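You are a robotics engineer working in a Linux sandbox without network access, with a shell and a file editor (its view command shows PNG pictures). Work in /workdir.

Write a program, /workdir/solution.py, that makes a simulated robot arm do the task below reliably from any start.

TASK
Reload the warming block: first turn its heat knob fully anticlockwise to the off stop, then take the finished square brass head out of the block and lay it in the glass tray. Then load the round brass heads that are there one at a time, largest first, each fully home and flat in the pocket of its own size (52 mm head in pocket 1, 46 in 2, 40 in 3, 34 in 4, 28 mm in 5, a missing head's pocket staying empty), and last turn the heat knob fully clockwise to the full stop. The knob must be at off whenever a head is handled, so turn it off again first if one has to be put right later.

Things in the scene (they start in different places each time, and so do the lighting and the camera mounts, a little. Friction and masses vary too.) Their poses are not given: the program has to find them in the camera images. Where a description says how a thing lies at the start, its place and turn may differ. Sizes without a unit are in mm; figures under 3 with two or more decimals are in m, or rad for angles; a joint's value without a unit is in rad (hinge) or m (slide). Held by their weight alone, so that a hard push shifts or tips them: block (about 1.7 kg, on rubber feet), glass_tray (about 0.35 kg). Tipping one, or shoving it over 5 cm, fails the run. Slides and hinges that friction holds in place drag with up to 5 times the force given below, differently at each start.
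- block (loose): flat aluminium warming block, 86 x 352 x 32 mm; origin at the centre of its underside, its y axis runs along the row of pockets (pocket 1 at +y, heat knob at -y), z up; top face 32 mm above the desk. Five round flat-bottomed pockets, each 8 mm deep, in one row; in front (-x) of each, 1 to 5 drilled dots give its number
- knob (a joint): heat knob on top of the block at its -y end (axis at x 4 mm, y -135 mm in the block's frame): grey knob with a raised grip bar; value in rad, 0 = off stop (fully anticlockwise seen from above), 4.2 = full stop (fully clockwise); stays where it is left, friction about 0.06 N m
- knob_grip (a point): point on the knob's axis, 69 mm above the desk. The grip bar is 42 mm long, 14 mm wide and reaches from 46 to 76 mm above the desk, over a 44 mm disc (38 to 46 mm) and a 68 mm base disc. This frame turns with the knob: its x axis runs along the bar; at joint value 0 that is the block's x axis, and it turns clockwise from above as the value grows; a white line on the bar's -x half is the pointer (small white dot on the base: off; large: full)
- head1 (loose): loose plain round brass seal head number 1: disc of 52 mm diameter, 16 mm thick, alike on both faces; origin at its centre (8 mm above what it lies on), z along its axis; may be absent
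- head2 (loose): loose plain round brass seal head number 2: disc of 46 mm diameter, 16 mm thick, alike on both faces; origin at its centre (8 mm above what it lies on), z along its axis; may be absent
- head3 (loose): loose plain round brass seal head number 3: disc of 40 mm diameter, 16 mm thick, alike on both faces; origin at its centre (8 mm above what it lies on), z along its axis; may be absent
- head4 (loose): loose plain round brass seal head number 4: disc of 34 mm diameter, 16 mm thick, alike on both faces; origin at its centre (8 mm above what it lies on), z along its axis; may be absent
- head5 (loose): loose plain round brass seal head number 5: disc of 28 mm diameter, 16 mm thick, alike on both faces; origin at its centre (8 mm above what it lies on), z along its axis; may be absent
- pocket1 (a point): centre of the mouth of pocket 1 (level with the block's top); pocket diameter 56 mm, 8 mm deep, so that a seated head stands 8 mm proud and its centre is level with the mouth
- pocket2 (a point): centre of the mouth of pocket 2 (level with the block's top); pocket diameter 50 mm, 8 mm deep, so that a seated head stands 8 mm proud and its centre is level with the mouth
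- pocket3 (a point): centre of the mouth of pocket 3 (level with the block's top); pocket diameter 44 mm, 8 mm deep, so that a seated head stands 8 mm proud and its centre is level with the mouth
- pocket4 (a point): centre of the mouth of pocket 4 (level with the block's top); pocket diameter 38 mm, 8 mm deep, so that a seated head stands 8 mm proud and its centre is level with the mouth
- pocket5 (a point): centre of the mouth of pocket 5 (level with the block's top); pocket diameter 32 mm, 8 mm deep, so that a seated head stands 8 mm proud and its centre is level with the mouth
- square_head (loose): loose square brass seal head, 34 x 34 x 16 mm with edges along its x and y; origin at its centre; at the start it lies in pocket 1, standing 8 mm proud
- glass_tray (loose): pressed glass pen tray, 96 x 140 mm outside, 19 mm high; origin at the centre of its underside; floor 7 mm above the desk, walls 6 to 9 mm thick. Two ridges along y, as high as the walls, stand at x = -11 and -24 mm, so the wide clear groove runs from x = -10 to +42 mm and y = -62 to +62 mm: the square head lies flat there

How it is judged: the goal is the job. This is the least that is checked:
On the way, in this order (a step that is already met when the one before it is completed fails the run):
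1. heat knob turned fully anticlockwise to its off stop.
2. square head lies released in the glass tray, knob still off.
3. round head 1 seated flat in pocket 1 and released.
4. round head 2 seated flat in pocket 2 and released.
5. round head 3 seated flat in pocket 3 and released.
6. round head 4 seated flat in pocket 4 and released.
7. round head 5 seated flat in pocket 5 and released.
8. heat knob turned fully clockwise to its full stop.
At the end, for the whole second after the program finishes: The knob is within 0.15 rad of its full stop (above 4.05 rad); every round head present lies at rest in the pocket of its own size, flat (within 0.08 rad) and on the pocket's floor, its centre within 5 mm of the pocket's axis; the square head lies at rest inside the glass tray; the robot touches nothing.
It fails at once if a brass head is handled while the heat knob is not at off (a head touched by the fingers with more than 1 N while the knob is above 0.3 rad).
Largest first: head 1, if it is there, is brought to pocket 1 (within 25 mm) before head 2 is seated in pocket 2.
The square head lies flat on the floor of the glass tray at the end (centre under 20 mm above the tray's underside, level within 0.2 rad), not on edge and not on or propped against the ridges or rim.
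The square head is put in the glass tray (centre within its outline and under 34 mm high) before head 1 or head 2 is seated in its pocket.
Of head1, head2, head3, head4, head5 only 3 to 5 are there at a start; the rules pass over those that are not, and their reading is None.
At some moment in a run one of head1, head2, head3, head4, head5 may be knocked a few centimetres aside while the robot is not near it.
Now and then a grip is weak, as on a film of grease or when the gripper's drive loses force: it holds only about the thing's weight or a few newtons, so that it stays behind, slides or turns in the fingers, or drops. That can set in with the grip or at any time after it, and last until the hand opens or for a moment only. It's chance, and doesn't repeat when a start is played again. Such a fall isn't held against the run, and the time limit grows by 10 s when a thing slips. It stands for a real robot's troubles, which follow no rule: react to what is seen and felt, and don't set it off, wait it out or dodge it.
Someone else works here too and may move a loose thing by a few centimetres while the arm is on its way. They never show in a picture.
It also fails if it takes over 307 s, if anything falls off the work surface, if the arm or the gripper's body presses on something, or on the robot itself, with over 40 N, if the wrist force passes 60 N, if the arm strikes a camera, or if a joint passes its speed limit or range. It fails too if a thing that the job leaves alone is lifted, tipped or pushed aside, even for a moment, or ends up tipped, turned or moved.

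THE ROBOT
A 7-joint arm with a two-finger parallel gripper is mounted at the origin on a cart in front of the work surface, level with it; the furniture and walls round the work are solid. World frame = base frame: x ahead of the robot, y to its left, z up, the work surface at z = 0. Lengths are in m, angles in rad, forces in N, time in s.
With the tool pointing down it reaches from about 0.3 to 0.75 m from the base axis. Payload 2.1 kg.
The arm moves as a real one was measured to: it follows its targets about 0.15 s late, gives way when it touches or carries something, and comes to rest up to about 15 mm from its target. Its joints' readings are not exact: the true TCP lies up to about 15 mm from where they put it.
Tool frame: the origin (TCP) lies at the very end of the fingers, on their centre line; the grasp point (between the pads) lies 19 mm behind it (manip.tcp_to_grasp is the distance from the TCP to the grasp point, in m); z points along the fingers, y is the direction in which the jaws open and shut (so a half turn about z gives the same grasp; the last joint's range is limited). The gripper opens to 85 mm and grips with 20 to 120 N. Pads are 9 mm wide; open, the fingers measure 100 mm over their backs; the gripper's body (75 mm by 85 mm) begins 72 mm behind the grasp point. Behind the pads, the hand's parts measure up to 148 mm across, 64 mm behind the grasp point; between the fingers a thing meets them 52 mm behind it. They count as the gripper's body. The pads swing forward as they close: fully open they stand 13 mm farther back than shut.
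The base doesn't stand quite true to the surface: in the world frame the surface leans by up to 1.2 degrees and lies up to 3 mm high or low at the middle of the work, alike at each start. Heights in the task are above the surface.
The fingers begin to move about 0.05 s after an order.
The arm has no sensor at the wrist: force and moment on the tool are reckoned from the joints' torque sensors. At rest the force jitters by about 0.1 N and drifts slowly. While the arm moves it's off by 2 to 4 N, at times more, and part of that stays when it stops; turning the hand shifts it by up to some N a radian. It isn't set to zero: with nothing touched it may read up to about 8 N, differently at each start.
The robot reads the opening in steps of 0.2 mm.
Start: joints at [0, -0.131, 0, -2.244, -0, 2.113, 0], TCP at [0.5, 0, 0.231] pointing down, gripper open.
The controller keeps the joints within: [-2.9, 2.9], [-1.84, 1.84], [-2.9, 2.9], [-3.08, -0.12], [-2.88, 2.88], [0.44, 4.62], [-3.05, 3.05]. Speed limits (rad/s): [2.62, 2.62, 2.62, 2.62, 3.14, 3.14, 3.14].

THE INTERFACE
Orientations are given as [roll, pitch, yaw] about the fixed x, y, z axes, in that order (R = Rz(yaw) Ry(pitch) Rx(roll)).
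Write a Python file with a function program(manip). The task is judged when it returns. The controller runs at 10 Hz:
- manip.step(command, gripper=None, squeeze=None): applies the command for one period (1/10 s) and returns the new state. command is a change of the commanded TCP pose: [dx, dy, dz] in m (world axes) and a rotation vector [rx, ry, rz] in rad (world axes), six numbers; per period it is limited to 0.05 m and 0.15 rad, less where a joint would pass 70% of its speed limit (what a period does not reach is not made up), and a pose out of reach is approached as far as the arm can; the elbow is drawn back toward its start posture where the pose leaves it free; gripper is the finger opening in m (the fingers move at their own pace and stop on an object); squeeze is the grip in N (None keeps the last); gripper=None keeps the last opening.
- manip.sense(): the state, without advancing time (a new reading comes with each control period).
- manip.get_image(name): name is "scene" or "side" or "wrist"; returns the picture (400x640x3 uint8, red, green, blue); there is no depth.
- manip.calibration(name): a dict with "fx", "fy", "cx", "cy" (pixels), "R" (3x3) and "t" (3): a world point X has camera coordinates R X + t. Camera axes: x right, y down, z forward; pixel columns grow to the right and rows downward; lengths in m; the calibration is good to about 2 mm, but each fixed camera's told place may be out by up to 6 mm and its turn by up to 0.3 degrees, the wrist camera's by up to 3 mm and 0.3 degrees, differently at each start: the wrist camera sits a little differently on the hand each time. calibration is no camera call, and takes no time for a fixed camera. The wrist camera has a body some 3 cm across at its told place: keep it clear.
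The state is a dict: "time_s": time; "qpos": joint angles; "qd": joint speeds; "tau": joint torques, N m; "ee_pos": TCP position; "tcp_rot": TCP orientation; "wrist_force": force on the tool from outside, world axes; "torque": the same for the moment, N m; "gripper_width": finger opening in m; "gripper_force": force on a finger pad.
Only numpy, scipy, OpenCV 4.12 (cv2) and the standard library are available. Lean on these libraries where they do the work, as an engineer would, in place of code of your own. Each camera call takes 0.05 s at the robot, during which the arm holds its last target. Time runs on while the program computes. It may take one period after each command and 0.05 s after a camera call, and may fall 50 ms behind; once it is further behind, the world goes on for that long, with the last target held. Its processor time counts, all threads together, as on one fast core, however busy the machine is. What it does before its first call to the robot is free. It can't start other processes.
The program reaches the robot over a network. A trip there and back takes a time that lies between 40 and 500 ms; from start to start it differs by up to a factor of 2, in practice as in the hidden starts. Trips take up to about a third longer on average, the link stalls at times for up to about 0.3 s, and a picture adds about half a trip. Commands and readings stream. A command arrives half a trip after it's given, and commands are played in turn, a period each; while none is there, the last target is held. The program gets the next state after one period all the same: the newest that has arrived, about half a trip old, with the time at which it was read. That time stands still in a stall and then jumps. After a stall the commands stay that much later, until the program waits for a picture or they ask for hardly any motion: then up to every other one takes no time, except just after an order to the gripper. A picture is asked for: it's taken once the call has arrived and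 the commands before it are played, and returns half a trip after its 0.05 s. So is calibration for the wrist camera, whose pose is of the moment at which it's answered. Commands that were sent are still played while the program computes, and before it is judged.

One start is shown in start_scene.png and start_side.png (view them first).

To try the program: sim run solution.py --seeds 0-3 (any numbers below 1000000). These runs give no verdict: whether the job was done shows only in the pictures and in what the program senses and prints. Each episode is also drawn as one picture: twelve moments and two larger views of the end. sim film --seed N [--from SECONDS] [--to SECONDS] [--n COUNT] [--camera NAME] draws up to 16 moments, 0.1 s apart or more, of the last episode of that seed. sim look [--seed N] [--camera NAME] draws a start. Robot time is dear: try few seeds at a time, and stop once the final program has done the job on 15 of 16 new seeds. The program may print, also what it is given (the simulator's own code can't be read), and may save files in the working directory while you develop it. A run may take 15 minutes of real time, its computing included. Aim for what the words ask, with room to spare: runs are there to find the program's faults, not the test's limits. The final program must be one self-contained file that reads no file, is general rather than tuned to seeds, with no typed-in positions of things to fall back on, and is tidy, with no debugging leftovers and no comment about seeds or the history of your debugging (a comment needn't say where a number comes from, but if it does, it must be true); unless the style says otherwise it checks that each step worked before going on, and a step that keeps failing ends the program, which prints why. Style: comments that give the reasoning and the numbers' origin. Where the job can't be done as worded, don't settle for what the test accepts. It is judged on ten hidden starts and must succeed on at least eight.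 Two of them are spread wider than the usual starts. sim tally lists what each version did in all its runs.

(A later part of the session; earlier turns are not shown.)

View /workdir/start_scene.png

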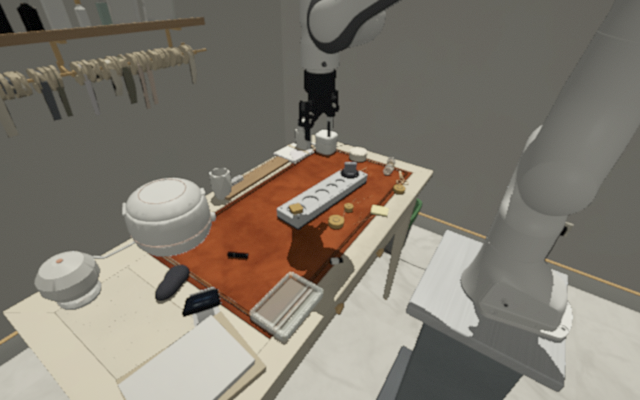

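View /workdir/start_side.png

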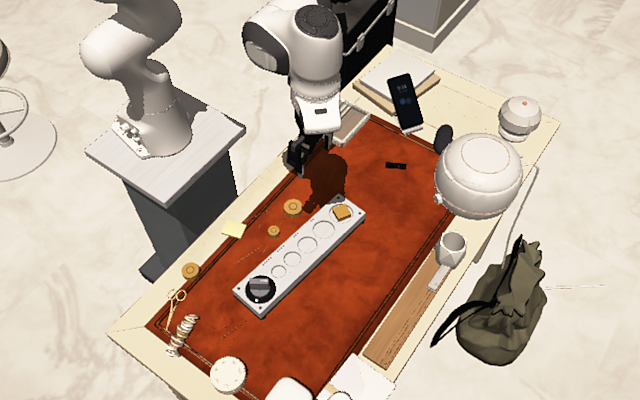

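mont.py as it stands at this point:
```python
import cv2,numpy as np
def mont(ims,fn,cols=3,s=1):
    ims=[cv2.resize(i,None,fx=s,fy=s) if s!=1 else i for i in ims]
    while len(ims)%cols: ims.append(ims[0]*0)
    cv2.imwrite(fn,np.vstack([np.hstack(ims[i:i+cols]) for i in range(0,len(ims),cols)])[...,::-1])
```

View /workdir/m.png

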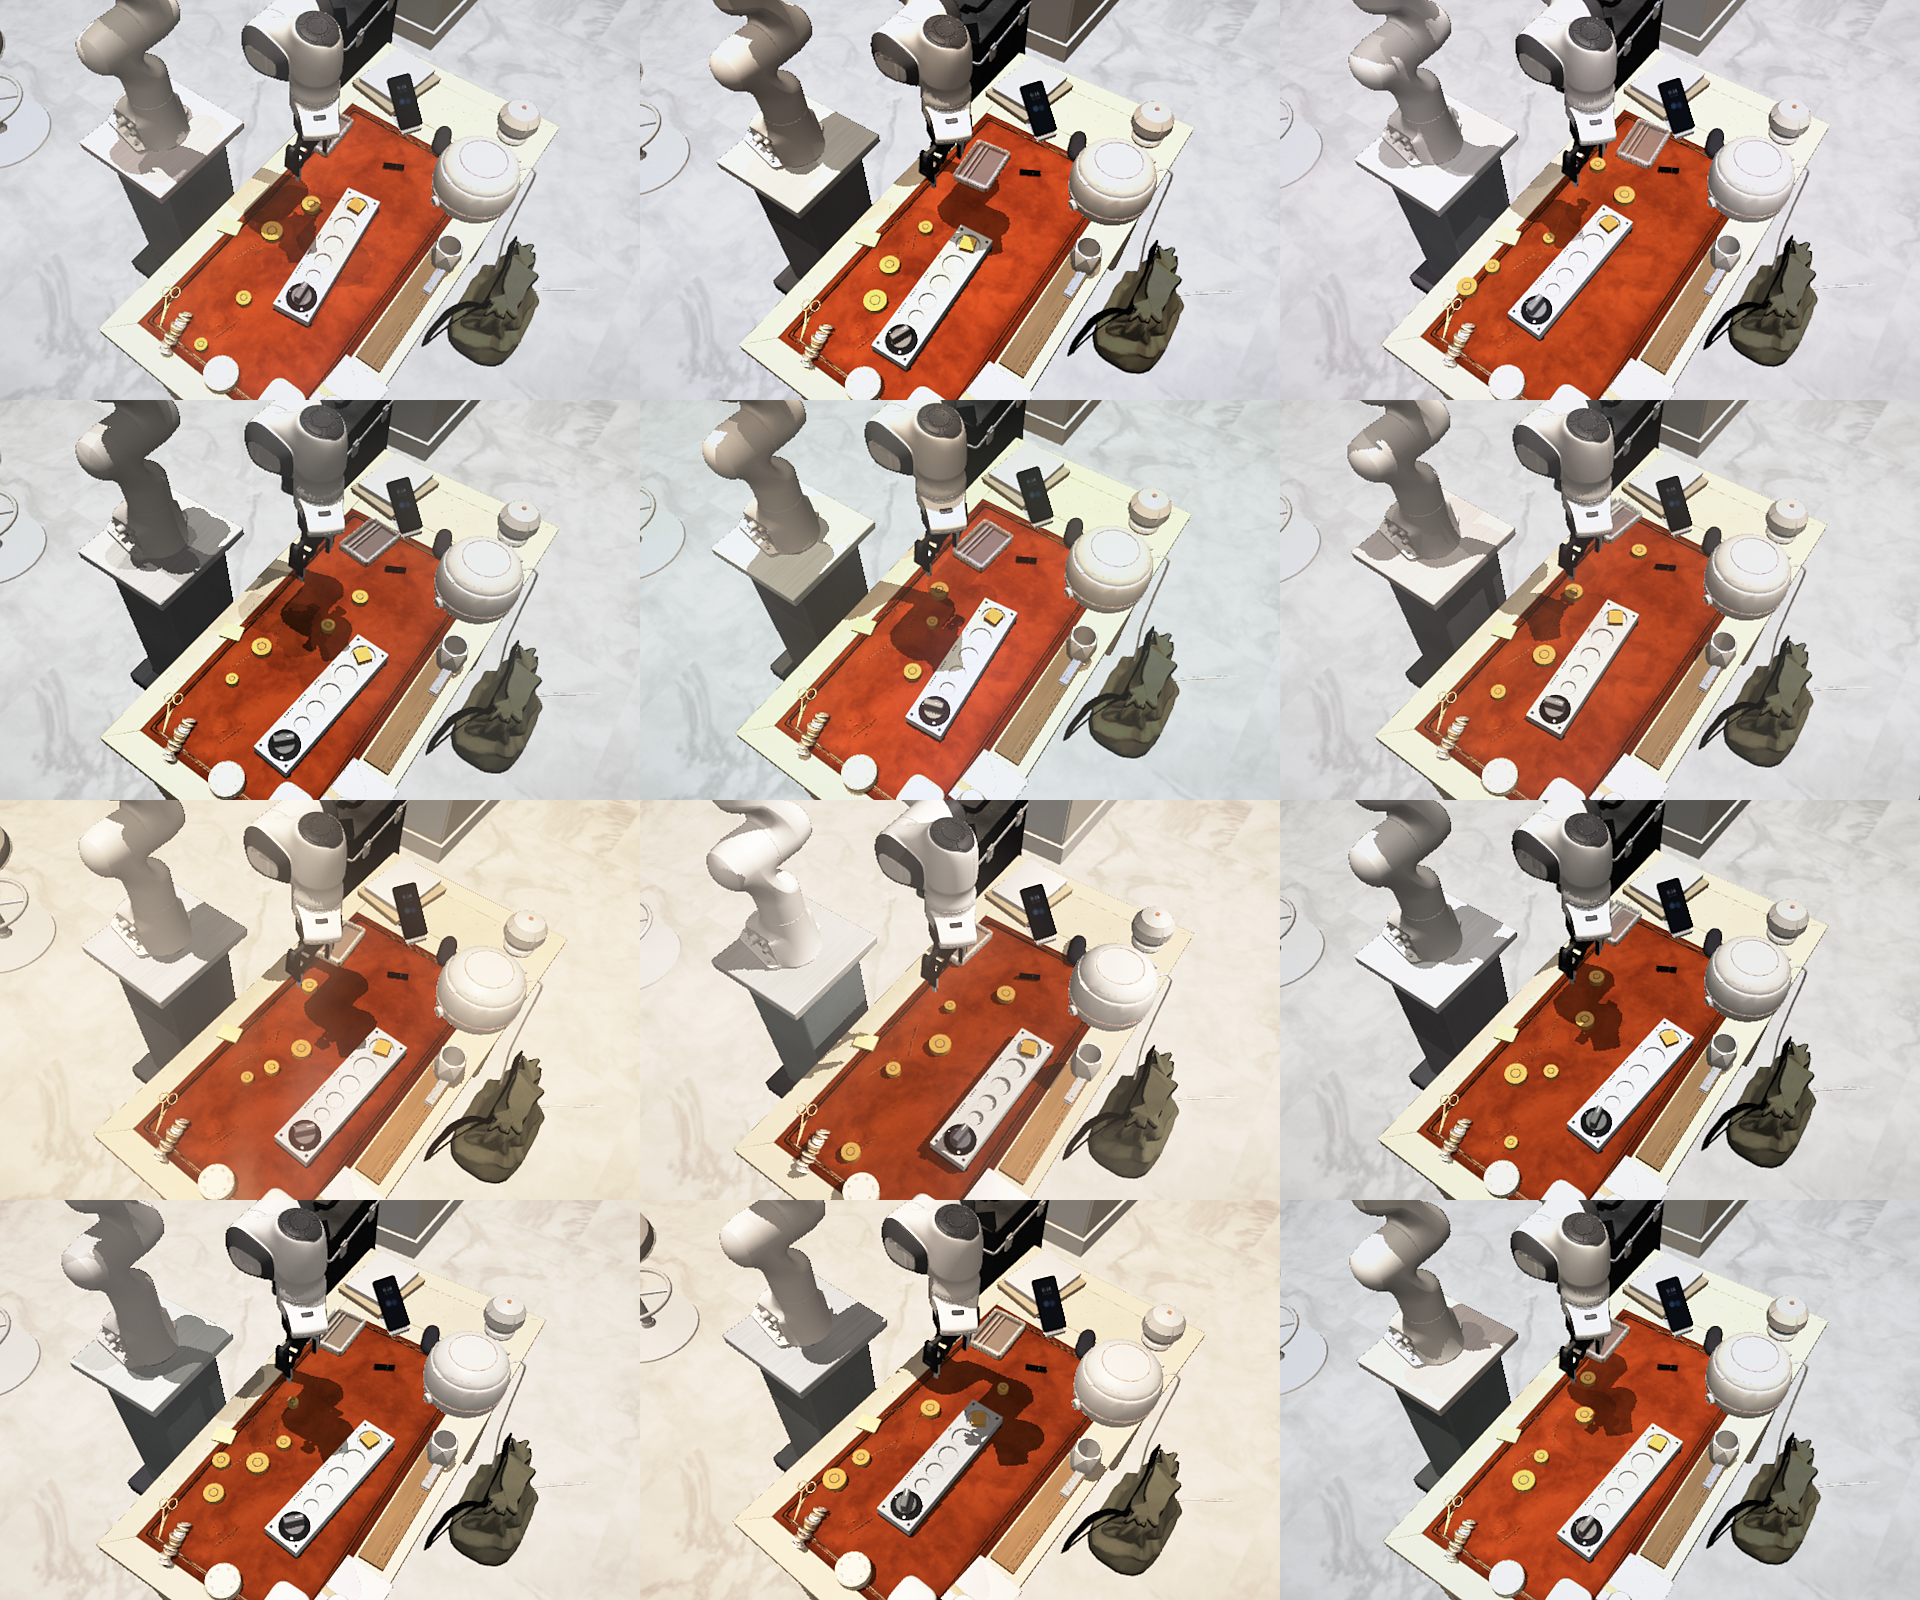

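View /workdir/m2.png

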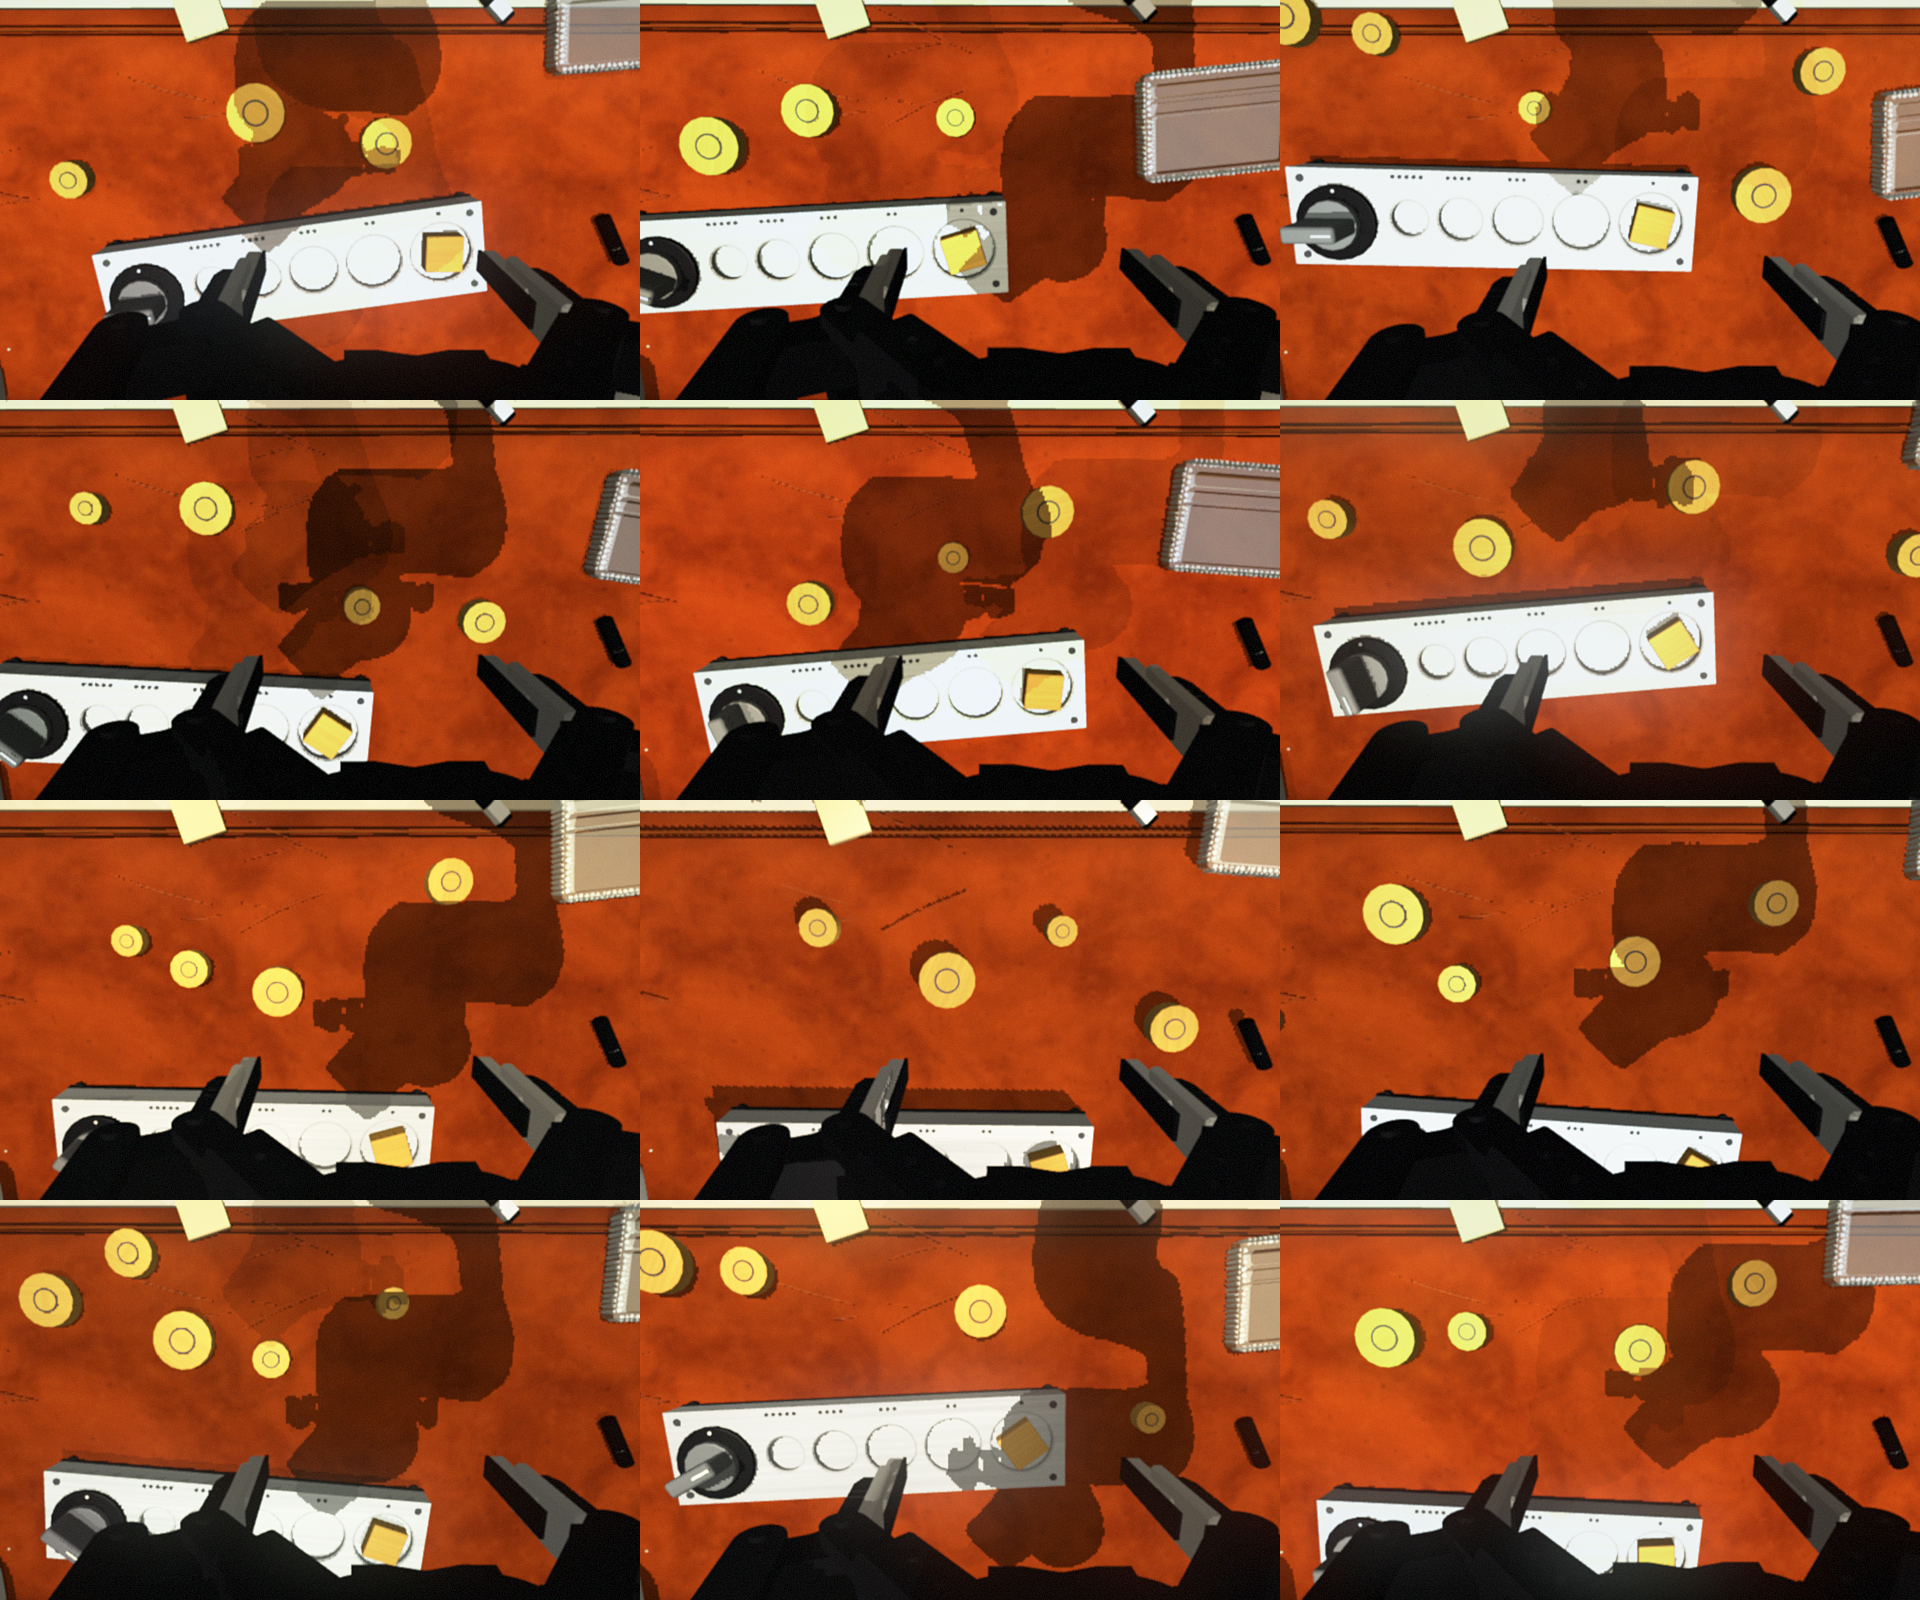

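```bash
cd /workdir; cat > t1.py <<'E'
import pickle;from mont import *
sh,log=pickle.load(open('d/ex1_0.pkl','rb'))
W=[s for s in sh if s[0]=='wrist']
def rect(s,z,x0,x1,y0,y1,res):
    c=s[2];X,Y=np.meshgrid(np.arange(x0,x1,res),np.arange(y0,y1,res),indexing='ij')
    P=np.stack([X,Y,X*0+z],-1)@c['R'].T+c['t']
    return cv2.remap(s[1],(P[...,0]/P[...,2]*c['fx']+c['cx']).astype('f4'),(P[...,1]/P[...,2]*c['fy']+c['cy']).astype('f4'),cv2.INTER_CUBIC)
mont([rect(W[i],.032,.5,.68,-.22,.2,.00025) for i in (3,4,5)],'m.png',1)
def z(i,x,y,w=120): return cv2.resize(W[i][1][y:y+w,x:x+w],(480,480),interpolation=cv2.INTER_CUBIC)
mont([z(4,80,0),z(4,510,0),z(10,250,200),z(5,0,190),z(5,410,140),z(8,200,230),z(9,450,230),z(7,310,220),z(10,310,50,200),z(2,350,0,150),z(9,500,80),z(8,40,40)],'m2.png',4)
E
python3 t1.py
```

View /workdir/m.png

View /workdir/m2.png

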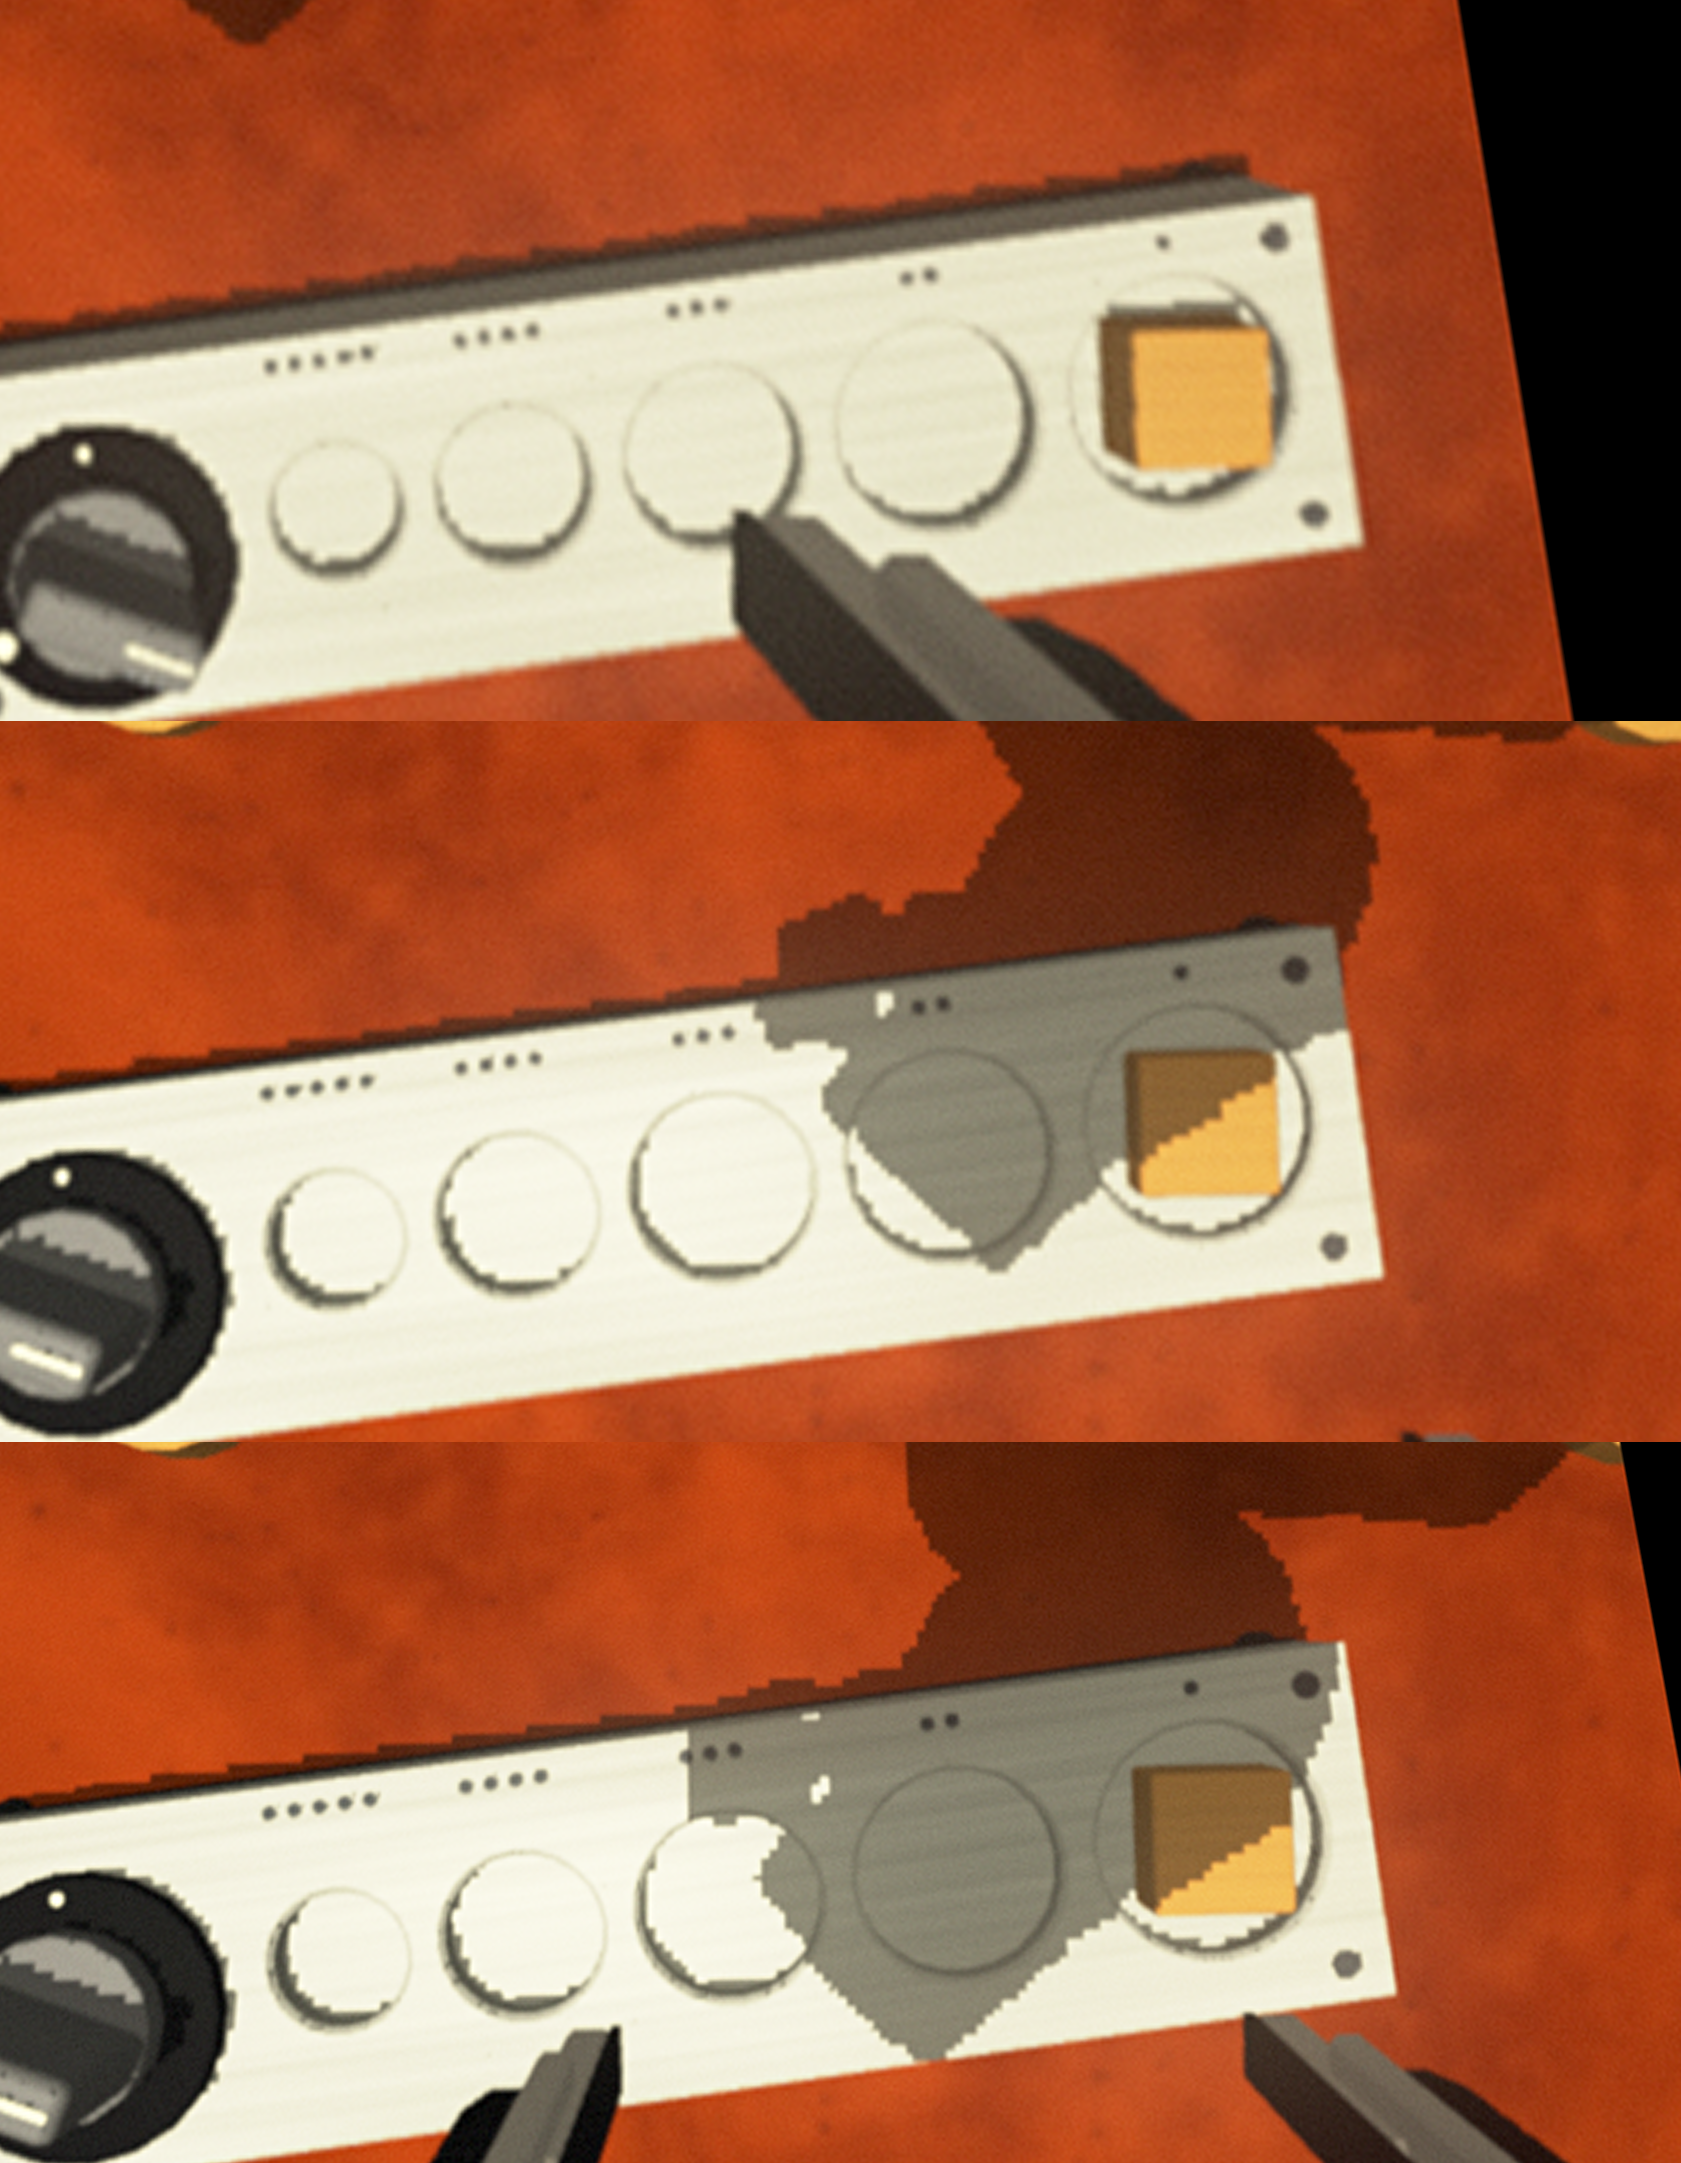

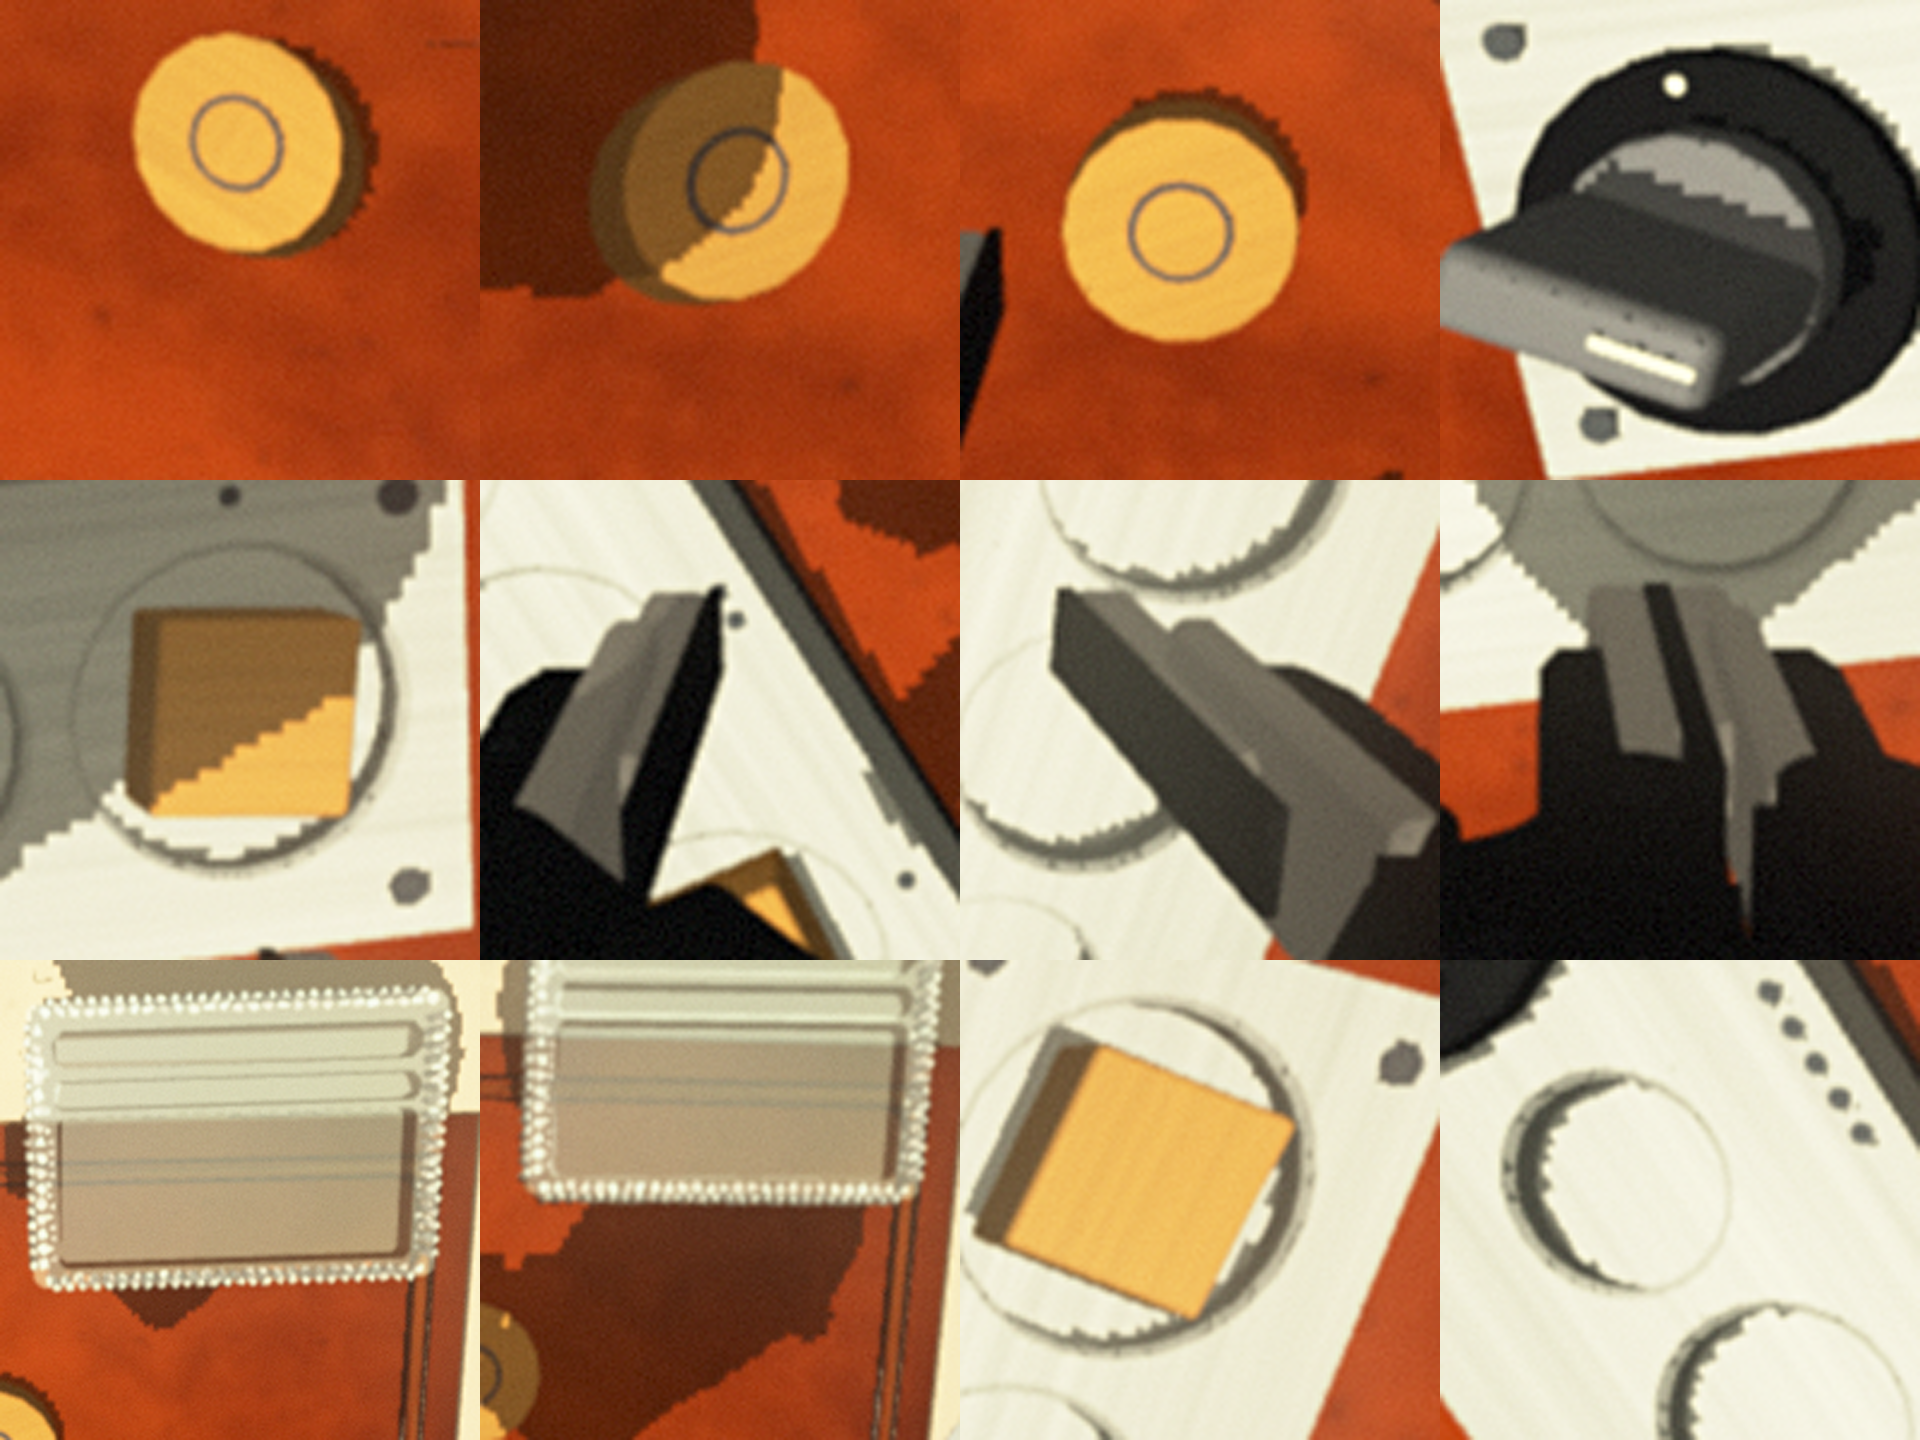

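```bash
cd /workdir; cat > t2.py <<'E'
import pickle;from mont import *
from scipy.optimize import least_squares
from scipy.spatial.transform import Rotation as Rot
from scipy.ndimage import map_coordinates as mc
np.set_printoptions(precision=2,suppress=True,linewidth=150)
sh,log=pickle.load(open('d/ex1_0.pkl','rb'))
W=[s for s in sh if s[0]=='wrist']
def proj(c,P):
    Q=P@c['R'].T+c['t'];return np.stack([Q[...,0]/Q[...,2]*c['fx']+c['cx'],Q[...,1]/Q[...,2]*c['fy']+c['cy']],-1)
def back(c,uv,p):
    d=np.stack([(uv[:,0]-c['cx'])/c['fx'],(uv[:,1]-c['cy'])/c['fy'],np.ones(len(uv))],1)@c['R'];C=-c['R'].T@c['t']
    R=Rot.from_rotvec(p[3:]).as_matrix();d=d@R;C=(C-p[:3])@R
    return (C-d*(C[2]/d[:,2])[:,None])[:,:2]
def w(p,xy): return np.concatenate([xy,xy[...,:1]*0],-1)@Rot.from_rotvec(p[3:]).as_matrix().T+p[:3]
outs=[]
for i in (1,3,4):
    im,c=W[i][1:3];B=im[...,2].astype(float)
    p=np.array([.6155,-.042,.032,0,0,.135])
    for it,rg in enumerate((.008,.004,.002,.002)):
        U=[];A=[];V=[]
        for ax,v,L in((0,-.043,.17),(0,.043,.17),(1,-.176,.038),(1,.176,.038)):
            for t in np.linspace(-L,L,60 if ax==0 else 25):
                o=np.linspace(-rg,rg,81);xy=np.zeros((81,2));xy[:,ax]=v+o*np.sign(v);xy[:,1-ax]=t
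                uv=proj(c,w(p,xy));pr=mc(B,uv.T[::-1],order=3,prefilter=False);g=-np.gradient(pr);k=g.argmax()
                if pr[:k+1].max()-pr[k:].min()>60: U.append(uv[k]);A.append(ax);V.append(v)
        U=np.array(U);f=lambda p:(back(c,U,p)[np.arange(len(U)),A]-V)*1e3
        r=least_squares(f,p,loss='cauchy',f_scale=.3,x_scale=.01);p=r.x
    print(i,p*1e3,np.median(abs(r.fun)))
    X,Y=np.meshgrid(np.arange(-50,50.01,.2),np.arange(-185,185.01,.2),indexing='ij')
    uv=proj(c,w(p,np.stack([X,Y],-1)*1e-3)).astype('f4');o=cv2.remap(im,uv[...,0],uv[...,1],cv2.INTER_CUBIC);outs.append(o)
    g=np.log(o[...,1]+5.).astype('f4');bh=cv2.morphologyEx(g,cv2.MORPH_BLACKHAT,np.ones((45,45)))
    n,l,st,ce=cv2.connectedComponentsWithStats((bh>.35).astype('u1'))
    ce=ce[:,::-1]*.2-[50,185];ok=(st[:,4]>60)&(st[:,4]<1500)&(abs(ce[:,0])>29)&(abs(ce[:,0])<38)
    D=np.c_[ce[ok],2*np.sqrt(st[ok,4]/np.pi)*.2];print(D[np.argsort(D[:,1])].T)
    for y0,d in((138,56),(77,50),(22,44),(-27,38),(-71,32)):
        q=np.array([4.,y0,d/2]);a=np.linspace(0,6.28,90);u=np.c_[np.cos(a),np.sin(a)]
        for it in range(3):
            rr=np.linspace(-2,3,51)+q[2];P=q[:2]+u[:,None]*rr[None,:,None]
            pr=mc(g,[(P[...,0]+50)/.2,(P[...,1]+185)/.2],order=1);gr=np.gradient(pr,axis=1);gr/=gr.max(1,keepdims=True)+1e-6
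            k=[np.nonzero((x[1:-1]>=x[2:])&(x[1:-1]>x[:-2])&(x[1:-1]>.45))[0] for x in gr]
            E=np.array([P[j,kk[-1]+1] for j,kk in enumerate(k) if len(kk)])
            q=least_squares(lambda q:np.linalg.norm(E-q[:2],axis=1)-q[2],q,loss='cauchy',f_scale=.2).x
        print(q,end=' ')
    print()
mont(outs,'m.png',1)
E
python3 t2.py
```

View /workdir/m.png

```text
1 [598.61 -20.54  83.81 -40.51 141.8  122.99] 0.0933063456184241
[[ -34.15  -36.74  -36.95  -36.76  -36.81  -37.01  -36.81  -36.69  -36.83  -36.79  -36.69  -36.76  -36.88  -36.85  -36.91  -36.97  -34.17   33.5 ]
 [-183.12 -113.29 -108.14 -102.5   -97.22  -91.69  -71.07  -65.56  -60.28  -54.7   -23.35  -17.8   -12.25   30.36   35.61   89.18  114.65  117.82]
 [   5.12    2.5     2.39    2.72    2.52    2.52    2.44    2.26    2.35    2.54    2.16    2.23    2.35    2.36    2.25    2.21    5.96    6.24]]
[  4.03 139.7   33.14] [ 3.36 78.99 29.66] [ 1.68 21.26 27.45] [  1.38 -27.21  23.04] [  4.28 -71.1   17.09] 
3 [ 427.37  -42.5   483.66  -79.46 1059.9   130.1 ] 2.7755575615628914e-14
[]
Traceback (most recent call last):
  File "/workdir/t2.py", line 42, in <module>
    q=least_squares(lambda q:np.linalg.norm(E-q[:2],axis=1)-q[2],q,loss='cauchy',f_scale=.2).x
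      ~~~~~~~~~~~~~^^^^^^^^^^^^^^^^^^^^^^^^^^^^^^^^^^^^^^^^^^^^^^^^^^^^^^^^^^^^^^^^^^^^^^^^^
  File "/workdir/t2.py", line 42, in <lambda>
    q=least_squares(lambda q:np.linalg.norm(E-q[:2],axis=1)-q[2],q,loss='cauchy',f_scale=.2).x
                                            ~^~~~~~
ValueError: operands could not be broadcast together with shapes (0,) (2,)
```

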